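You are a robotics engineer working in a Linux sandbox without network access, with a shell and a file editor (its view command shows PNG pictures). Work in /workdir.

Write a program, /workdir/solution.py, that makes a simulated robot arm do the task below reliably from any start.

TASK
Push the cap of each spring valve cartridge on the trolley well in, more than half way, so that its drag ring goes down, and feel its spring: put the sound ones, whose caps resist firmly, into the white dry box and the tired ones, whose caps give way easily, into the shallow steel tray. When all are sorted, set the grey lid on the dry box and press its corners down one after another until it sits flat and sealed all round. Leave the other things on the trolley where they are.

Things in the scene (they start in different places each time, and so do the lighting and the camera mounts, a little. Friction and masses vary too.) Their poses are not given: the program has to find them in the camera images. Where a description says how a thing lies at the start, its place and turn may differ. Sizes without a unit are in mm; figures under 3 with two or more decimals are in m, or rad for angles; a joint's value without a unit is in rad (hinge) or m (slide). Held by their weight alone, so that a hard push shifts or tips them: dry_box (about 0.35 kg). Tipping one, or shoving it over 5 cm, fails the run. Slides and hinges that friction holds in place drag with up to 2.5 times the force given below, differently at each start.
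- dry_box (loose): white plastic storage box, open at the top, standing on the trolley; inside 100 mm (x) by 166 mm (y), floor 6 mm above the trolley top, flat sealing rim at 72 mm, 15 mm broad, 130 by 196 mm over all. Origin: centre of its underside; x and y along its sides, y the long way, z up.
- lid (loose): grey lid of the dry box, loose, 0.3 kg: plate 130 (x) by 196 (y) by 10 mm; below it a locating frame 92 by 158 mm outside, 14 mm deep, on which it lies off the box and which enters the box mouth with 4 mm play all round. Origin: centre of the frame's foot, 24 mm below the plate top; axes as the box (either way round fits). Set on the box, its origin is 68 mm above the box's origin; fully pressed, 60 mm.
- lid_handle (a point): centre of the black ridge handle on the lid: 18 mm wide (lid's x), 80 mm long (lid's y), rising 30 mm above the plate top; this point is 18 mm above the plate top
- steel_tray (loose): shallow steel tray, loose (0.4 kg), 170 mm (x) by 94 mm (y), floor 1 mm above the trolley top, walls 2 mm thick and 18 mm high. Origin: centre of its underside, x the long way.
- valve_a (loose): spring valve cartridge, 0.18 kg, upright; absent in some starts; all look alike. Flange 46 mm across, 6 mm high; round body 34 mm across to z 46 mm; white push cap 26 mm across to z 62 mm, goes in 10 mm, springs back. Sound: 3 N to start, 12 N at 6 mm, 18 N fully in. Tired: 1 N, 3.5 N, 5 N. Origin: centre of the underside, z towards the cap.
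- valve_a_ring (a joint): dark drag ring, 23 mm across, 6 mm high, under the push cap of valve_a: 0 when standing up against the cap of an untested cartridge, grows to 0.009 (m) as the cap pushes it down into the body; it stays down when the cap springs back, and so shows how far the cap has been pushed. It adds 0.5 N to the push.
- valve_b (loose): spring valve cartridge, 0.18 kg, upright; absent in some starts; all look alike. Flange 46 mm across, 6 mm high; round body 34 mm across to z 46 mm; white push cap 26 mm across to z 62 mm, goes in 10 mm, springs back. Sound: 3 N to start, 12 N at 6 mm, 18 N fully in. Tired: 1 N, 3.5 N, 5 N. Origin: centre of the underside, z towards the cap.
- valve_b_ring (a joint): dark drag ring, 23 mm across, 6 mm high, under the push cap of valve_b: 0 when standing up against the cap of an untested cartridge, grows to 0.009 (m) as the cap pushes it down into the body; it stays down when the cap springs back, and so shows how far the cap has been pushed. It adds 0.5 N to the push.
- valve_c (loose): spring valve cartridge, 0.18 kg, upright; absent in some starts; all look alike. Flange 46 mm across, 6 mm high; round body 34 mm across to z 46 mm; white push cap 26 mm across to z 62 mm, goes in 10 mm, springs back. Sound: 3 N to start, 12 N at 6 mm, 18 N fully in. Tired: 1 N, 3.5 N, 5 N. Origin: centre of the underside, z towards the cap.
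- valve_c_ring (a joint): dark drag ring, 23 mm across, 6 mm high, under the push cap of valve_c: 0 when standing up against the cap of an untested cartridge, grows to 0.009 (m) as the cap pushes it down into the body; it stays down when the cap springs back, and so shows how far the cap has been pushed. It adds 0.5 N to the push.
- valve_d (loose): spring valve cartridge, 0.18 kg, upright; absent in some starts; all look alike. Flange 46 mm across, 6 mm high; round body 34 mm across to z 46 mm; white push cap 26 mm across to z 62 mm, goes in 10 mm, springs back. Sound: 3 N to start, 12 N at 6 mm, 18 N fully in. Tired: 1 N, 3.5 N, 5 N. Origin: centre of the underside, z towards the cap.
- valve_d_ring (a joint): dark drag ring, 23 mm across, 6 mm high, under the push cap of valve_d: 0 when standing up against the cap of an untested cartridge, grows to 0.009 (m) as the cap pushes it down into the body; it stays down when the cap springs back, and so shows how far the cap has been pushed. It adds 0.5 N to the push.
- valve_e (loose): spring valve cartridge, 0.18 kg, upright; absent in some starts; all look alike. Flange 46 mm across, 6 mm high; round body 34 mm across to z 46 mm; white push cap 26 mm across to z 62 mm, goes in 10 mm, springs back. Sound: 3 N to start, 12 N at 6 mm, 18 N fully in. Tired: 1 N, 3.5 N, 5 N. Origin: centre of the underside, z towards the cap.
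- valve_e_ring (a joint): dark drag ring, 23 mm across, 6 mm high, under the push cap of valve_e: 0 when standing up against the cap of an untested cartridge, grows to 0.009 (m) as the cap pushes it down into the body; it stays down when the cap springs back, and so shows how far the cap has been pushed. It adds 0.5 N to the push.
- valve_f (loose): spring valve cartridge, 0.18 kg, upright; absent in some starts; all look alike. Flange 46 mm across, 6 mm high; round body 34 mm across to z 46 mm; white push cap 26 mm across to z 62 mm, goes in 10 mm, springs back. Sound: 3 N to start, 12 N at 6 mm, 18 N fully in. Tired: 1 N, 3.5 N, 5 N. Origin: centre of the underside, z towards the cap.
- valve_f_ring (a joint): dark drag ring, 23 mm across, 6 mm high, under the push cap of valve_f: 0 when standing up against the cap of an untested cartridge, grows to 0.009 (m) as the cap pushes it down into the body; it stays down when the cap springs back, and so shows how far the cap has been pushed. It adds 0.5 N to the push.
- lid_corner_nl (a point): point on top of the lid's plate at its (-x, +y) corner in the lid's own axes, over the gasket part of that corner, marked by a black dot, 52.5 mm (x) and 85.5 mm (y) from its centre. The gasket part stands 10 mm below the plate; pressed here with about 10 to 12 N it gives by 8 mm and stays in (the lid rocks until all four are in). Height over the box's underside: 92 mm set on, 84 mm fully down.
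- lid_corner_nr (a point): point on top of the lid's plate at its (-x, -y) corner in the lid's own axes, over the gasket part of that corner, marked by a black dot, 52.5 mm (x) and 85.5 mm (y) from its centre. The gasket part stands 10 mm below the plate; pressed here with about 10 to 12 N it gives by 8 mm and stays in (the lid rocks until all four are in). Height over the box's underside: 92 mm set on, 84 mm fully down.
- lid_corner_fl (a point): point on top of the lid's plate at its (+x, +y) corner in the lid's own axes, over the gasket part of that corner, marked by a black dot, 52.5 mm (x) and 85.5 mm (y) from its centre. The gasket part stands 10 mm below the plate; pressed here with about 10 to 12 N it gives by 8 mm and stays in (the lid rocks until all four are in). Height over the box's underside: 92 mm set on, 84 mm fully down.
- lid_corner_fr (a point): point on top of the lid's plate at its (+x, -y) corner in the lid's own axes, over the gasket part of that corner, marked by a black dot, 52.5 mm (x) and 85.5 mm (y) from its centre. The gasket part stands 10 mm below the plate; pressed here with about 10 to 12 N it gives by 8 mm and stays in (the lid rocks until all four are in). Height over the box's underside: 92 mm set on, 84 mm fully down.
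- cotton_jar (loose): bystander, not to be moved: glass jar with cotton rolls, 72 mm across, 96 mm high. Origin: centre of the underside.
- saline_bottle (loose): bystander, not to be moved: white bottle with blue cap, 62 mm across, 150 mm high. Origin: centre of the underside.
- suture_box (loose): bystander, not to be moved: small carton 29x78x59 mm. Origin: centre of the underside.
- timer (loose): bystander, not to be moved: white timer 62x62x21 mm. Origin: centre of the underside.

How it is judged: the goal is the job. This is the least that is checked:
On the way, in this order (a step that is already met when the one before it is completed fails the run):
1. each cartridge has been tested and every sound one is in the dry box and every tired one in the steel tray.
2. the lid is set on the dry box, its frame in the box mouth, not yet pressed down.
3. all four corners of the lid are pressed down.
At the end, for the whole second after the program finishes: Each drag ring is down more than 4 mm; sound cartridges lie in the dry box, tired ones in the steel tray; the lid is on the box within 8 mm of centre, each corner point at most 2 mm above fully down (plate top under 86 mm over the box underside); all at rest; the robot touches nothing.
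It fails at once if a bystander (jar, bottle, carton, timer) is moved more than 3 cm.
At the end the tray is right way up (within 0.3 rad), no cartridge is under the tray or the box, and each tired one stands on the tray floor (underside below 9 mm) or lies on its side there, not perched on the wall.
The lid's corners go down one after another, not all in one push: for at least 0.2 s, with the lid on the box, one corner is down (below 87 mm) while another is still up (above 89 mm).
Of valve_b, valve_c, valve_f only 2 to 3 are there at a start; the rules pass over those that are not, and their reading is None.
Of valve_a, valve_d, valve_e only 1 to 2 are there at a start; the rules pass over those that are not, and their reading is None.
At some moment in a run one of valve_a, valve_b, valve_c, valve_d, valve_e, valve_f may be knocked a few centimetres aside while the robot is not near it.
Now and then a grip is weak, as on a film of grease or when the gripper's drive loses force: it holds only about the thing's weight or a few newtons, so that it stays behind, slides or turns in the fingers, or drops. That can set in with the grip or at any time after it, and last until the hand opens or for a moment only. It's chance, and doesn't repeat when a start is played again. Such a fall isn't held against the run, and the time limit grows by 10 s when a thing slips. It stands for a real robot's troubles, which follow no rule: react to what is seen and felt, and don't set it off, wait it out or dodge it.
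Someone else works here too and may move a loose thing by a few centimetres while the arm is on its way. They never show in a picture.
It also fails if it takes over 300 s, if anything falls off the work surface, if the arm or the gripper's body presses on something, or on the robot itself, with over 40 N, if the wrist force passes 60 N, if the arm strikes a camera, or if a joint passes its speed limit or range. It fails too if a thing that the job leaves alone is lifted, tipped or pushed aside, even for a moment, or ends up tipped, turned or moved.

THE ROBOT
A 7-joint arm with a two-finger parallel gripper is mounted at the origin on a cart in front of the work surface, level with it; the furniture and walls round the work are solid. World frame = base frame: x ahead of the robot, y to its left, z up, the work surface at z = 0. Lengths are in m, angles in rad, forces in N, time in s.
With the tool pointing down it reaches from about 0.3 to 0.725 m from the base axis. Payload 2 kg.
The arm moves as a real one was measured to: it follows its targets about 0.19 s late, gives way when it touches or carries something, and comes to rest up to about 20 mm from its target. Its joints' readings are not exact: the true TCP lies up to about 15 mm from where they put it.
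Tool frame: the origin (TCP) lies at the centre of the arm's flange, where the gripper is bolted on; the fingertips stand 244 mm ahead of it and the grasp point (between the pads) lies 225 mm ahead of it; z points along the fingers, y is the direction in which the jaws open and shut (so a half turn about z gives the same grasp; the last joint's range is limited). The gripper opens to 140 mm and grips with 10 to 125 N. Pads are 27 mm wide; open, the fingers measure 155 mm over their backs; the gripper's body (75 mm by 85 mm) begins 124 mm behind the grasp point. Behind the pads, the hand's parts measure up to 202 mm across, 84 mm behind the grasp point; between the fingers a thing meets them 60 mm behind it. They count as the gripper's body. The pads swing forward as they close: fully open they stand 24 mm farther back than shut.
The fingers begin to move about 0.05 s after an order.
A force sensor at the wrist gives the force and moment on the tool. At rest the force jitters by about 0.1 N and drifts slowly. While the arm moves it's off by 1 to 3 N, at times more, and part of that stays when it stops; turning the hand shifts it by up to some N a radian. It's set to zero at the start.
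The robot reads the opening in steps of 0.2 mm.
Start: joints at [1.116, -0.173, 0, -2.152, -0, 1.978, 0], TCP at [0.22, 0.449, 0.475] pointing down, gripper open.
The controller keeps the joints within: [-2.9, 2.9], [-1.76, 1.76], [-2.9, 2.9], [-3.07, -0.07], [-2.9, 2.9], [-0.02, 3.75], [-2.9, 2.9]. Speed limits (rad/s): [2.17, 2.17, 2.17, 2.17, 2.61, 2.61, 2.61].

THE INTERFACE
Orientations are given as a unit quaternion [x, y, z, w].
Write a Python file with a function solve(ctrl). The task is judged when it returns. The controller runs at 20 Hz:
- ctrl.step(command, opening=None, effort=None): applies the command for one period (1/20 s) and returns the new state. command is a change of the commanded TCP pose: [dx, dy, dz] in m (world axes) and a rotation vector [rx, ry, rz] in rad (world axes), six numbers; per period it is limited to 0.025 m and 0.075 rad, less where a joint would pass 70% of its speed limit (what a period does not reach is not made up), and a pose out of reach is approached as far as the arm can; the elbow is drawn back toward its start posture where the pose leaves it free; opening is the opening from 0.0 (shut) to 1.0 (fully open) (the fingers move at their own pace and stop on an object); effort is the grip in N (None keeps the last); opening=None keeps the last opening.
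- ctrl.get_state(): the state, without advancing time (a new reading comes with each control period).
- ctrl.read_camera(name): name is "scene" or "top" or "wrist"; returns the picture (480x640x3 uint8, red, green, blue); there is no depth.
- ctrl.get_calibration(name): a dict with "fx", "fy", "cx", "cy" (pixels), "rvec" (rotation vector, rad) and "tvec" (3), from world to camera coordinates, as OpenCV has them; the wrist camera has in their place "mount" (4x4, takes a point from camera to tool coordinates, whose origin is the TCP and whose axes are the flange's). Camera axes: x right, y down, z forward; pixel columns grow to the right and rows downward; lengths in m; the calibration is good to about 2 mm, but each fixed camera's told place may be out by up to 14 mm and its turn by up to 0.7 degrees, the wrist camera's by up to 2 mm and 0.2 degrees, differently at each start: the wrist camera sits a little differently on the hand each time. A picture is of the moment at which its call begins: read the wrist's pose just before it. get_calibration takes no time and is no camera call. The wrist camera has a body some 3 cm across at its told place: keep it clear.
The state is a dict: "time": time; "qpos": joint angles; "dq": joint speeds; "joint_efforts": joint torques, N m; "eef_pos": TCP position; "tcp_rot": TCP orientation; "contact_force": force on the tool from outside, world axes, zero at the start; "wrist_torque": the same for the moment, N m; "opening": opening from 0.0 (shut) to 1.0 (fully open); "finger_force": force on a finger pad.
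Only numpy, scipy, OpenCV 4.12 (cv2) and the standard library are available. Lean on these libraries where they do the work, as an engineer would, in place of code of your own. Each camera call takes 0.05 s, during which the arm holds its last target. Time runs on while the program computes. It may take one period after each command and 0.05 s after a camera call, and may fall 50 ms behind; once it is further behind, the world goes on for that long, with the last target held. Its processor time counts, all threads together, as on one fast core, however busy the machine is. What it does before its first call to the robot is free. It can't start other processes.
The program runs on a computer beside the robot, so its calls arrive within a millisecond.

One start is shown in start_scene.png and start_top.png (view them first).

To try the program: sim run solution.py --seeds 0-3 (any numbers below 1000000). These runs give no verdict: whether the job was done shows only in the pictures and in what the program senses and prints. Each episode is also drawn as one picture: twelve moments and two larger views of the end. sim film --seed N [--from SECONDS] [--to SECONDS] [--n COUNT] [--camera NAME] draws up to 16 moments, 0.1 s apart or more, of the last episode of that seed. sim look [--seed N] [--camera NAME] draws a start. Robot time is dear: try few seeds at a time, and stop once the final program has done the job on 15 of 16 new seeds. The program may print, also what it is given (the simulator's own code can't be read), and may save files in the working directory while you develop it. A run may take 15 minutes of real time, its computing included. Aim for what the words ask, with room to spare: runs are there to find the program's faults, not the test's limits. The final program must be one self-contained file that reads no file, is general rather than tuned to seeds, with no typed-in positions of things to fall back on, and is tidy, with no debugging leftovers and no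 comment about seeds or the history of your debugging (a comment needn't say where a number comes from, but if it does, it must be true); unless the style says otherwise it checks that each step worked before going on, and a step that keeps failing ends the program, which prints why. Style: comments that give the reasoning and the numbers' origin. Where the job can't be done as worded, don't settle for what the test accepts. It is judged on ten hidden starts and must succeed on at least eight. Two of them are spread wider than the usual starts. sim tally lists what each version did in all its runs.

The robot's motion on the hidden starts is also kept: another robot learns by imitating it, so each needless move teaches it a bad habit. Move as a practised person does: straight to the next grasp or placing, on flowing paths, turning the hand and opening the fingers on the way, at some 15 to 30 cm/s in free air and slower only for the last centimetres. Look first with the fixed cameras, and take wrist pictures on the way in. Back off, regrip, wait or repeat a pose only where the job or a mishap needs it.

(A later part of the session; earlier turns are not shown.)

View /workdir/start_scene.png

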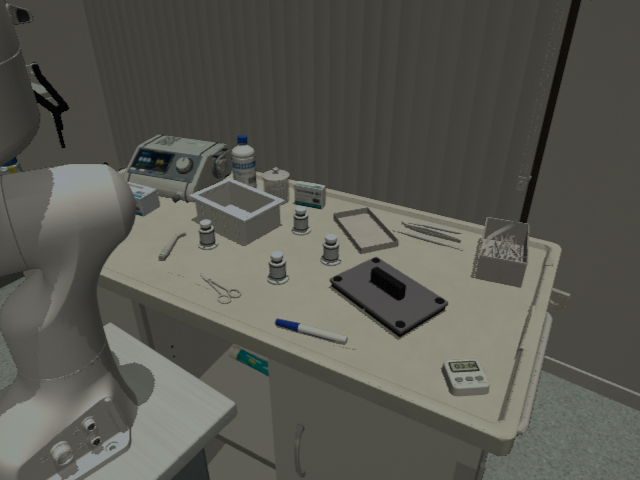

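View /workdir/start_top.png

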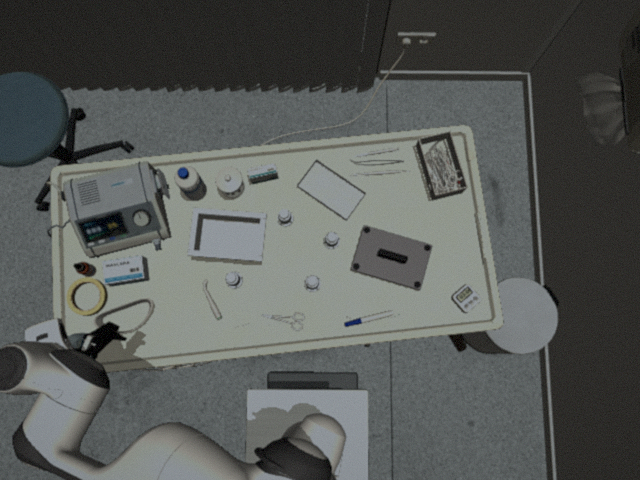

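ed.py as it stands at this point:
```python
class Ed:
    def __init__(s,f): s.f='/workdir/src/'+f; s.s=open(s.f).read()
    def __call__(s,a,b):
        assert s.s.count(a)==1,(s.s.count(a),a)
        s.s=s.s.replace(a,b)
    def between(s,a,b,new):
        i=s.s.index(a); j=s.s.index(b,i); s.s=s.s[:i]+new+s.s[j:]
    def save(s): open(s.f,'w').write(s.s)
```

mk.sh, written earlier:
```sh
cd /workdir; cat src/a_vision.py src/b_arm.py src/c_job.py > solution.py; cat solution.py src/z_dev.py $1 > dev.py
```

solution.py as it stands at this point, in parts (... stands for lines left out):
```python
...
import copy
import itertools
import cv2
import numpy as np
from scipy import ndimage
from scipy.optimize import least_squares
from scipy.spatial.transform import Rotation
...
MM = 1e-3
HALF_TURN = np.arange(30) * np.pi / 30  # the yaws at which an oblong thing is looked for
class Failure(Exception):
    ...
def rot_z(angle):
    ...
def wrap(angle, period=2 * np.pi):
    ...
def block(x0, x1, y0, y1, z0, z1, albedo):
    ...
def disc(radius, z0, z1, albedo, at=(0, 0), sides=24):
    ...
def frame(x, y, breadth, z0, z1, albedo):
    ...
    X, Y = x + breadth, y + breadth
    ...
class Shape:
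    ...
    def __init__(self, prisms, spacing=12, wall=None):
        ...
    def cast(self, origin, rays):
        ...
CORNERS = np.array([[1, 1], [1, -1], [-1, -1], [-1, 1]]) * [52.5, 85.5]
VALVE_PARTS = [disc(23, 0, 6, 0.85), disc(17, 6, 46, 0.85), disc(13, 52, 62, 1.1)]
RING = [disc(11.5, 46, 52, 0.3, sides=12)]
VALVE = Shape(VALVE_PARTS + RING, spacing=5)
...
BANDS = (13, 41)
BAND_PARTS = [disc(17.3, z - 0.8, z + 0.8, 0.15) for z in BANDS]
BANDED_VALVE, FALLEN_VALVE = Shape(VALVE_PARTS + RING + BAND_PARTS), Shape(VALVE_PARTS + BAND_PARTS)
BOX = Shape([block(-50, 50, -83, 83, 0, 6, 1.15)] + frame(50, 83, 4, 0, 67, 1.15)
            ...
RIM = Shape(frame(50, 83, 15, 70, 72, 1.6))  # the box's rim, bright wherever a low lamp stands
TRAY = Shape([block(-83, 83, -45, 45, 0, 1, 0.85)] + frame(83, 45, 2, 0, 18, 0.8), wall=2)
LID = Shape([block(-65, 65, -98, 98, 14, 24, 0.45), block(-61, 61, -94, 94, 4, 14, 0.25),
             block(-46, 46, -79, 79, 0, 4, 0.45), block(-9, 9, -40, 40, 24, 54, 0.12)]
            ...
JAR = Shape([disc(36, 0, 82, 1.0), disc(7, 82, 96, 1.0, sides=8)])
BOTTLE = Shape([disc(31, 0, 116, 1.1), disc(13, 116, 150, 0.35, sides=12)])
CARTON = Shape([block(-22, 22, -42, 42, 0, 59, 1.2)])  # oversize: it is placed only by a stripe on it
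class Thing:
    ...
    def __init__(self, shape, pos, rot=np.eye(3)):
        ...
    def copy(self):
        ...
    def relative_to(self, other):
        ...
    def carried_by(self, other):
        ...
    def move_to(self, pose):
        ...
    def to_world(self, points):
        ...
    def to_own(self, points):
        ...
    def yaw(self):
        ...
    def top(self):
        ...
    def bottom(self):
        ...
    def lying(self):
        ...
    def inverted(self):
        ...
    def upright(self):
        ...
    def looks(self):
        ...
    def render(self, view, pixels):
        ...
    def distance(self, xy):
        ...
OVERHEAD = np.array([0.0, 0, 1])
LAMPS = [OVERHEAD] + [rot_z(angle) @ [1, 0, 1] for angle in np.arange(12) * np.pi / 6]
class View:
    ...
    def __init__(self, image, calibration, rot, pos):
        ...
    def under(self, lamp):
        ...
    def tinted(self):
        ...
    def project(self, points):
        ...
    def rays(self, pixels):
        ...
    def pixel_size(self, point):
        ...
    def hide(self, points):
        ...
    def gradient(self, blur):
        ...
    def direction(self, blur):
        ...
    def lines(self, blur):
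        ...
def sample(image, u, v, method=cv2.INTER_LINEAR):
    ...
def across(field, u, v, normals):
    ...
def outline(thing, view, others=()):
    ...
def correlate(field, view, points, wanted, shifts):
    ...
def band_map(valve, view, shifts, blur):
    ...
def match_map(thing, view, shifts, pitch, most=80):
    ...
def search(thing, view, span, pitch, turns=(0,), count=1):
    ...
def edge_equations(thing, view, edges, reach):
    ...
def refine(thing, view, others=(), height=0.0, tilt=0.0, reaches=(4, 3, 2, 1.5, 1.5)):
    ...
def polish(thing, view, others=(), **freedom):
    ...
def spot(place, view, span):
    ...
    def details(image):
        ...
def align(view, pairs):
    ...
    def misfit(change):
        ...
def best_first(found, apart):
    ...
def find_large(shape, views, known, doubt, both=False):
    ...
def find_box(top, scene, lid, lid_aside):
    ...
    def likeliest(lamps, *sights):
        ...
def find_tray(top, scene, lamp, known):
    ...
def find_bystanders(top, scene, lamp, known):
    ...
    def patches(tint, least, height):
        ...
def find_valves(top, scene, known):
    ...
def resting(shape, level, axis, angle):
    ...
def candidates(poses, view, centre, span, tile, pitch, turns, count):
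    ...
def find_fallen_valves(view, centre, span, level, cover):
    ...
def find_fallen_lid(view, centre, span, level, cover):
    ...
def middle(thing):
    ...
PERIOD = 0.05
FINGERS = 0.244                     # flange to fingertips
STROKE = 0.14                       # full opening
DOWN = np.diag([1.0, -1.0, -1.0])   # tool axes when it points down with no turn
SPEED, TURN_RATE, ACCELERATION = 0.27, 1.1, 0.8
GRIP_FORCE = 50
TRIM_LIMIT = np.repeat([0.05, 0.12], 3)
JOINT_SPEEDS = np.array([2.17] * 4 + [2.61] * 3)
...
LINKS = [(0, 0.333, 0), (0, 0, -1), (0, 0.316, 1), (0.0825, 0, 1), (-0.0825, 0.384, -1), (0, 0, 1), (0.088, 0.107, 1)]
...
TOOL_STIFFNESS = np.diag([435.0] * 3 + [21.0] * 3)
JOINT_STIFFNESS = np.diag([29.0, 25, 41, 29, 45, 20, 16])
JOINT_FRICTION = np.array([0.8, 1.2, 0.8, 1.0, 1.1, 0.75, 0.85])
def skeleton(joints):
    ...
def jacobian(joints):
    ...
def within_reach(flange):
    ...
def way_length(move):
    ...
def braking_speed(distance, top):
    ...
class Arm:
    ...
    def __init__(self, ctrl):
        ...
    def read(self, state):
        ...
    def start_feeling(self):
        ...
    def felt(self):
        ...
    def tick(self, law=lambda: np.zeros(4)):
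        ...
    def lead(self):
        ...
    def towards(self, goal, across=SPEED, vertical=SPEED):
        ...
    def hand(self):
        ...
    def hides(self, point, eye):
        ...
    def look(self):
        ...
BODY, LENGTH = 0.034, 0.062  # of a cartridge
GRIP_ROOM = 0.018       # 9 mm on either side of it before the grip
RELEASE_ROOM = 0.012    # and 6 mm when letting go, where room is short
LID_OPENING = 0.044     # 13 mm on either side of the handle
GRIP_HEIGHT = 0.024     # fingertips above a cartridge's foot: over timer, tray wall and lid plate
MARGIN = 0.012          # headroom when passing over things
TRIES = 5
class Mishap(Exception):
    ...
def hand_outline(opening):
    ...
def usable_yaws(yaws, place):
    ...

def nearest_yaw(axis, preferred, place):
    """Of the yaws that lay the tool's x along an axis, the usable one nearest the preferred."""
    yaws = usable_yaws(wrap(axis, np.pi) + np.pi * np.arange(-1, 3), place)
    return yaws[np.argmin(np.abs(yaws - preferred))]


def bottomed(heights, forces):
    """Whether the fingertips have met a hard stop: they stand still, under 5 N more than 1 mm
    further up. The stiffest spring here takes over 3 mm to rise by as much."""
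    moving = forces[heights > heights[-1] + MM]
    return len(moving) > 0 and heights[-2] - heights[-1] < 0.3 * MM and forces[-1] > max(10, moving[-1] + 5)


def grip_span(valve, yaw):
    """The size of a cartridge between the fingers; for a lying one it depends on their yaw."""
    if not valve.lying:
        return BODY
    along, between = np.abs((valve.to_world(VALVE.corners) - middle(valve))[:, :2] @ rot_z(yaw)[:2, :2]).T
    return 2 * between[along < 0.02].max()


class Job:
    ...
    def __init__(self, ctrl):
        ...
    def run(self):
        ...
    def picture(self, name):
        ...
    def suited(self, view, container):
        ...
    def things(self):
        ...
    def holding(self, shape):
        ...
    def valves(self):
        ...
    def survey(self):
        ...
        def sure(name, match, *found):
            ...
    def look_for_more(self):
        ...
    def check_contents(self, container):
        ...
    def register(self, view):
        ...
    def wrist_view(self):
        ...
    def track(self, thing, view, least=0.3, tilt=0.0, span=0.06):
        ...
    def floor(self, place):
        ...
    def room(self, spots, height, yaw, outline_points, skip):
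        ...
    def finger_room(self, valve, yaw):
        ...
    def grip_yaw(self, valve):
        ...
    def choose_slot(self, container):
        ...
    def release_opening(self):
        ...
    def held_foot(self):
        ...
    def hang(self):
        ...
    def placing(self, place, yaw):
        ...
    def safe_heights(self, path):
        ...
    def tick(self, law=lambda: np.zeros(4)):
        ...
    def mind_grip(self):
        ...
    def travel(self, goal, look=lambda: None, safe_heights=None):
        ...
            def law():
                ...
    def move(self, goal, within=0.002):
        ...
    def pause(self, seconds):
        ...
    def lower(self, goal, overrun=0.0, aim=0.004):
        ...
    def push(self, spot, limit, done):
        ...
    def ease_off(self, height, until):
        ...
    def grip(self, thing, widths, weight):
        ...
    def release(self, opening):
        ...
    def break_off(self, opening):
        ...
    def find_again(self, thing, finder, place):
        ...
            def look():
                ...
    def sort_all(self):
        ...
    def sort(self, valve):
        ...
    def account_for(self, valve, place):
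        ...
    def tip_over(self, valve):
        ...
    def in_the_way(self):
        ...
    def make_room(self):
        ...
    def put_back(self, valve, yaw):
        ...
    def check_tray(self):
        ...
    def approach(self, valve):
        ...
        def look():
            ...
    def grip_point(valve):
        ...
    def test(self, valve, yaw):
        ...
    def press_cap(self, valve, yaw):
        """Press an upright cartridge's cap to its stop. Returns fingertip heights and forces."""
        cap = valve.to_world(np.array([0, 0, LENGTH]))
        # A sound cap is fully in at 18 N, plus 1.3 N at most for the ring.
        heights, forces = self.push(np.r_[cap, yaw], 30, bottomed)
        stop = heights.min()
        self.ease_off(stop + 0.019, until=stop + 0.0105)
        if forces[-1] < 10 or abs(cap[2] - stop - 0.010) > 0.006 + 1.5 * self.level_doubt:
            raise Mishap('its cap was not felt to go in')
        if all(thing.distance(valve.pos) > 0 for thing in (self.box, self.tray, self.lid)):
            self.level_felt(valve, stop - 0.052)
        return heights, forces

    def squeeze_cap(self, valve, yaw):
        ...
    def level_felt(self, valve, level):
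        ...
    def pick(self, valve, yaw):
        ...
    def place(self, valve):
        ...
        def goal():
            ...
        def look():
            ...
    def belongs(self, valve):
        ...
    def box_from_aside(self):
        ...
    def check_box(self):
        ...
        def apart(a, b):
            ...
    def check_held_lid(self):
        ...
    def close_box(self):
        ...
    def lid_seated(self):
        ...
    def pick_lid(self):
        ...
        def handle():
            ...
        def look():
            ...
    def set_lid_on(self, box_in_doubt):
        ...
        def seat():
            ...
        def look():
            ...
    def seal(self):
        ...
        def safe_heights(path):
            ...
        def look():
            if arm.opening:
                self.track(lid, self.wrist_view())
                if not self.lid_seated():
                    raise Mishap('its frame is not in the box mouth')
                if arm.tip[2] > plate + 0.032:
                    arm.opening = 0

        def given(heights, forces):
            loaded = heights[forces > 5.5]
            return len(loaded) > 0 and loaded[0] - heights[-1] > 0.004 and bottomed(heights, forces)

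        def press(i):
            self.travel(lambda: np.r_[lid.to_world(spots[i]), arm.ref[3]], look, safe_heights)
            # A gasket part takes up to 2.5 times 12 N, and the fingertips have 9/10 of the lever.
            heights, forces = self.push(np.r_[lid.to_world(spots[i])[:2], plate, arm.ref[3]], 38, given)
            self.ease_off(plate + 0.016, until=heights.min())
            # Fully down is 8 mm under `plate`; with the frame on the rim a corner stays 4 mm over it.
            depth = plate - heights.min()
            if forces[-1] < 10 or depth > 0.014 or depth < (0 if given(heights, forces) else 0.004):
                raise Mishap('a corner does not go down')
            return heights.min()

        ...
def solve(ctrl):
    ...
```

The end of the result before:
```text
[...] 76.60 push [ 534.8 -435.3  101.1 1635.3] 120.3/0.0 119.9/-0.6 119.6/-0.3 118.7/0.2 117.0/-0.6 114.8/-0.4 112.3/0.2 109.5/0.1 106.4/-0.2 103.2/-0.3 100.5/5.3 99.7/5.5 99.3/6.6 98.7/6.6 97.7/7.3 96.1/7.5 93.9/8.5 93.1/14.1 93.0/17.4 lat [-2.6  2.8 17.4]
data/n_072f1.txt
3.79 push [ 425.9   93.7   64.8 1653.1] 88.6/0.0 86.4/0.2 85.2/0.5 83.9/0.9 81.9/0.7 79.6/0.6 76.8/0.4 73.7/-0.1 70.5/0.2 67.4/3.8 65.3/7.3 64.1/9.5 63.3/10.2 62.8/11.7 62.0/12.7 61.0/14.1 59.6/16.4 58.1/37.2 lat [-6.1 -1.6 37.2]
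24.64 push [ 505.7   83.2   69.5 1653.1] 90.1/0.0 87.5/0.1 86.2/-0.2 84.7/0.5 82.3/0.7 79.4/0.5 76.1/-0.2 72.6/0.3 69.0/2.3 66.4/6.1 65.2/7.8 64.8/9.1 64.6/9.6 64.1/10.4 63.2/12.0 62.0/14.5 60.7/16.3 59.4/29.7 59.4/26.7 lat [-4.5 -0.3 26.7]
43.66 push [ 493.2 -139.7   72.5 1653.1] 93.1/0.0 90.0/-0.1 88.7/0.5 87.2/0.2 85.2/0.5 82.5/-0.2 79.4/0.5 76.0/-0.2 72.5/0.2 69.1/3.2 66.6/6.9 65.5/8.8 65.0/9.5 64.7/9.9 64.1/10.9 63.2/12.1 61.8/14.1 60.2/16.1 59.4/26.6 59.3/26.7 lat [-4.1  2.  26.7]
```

```bash
cd /workdir; cat > /tmp/p.py <<'EOF'
import sys; sys.path.insert(0,'/workdir')
from ed import Ed
e=Ed('c_job.py')
e.between('def bottomed(','def grip_span(','''def gasket_in(heights, forces):
    """Whether a lid corner has given way, by over half its 8 mm, and then met its stop: the
    fingertips stand still, under 5 N more than 1 mm further up."""
    loaded = heights[forces > 5.5]
    if len(loaded) == 0 or loaded[0] - heights[-1] < 0.004:
        return False
    moving = forces[heights > heights[-1] + MM]
    return heights[-2] - heights[-1] < 0.3 * MM and forces[-1] > max(10, moving[-1] + 5)


''')
e('''        # A sound cap is fully in at 18 N, plus 1.3 N at most for the ring.
        heights, forces = self.push(np.r_[cap, yaw], 30, bottomed)
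''','''        # A sound cap is fully in at 18 N, plus 1.3 N at most for the ring, so 22 N can only be
        # the stop. Standing still proves nothing: joint friction may stall the arm on the spring.
        heights, forces = self.push(np.r_[cap, yaw], 30, lambda heights, forces: forces[-1] > 22)
''')
e("if forces[-1] < 10 or abs(cap[2]","if forces[-1] < 22 or abs(cap[2]")
e.between("        def given(heights","        def press(i)","")
e("38, given)","38, gasket_in)")
e("if given(heights, forces)","if gasket_in(heights, forces)")
e.save()
EOF
python3 /tmp/p.py && sh mk.sh && grep -n "bottomed\|given(" solution.py; sim run dev.py --seeds 300-301 2>&1 | tail -40
```

```text
seed 300: ran (57.21 s, 3.06 s of it while the program computed)
  peaks (forces smoothed over 0.04 s; joint_speed as a share of its limit): {'wrist_N': 29.45, 'joint_speed': 0.59}; upsets: ['valve_b was moved 15 mm at 8.3 s']
  printed:
    6.2 s: 4.2 N half way in: tired
    13.7 s: 11.4 N half way in: sound
    20.8 s: 11.3 N half way in: sound
    27.9 s: 3.9 N half way in: tired
    35.0 s: 11.5 N half way in: sound
    55.0 s: sealed; the corners stopped within 2.3 mm of one height
    tag 086be
seed 301: ran (50.73 s, 1.93 s of it while the program computed)
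  peaks (forces smoothed over 0.04 s; joint_speed as a share of its limit): {'wrist_N': 29.15, 'joint_speed': 0.57}; upsets: ['valve_b was moved 23 mm at 7.6 s']
  printed:
    5.2 s: 11.5 N half way in: sound
    13.3 s: 11.7 N half way in: sound
    20.7 s: 11.3 N half way in: sound
    28.5 s: 4.1 N half way in: tired
    48.6 s: sealed; the corners stopped within 2.0 mm of one height
    tag 5527f
seed 300 drawn, picture: /workdir/pics/film_148_300.png
seed 301 drawn, picture: /workdir/pics/film_148_301.png
2 run
```

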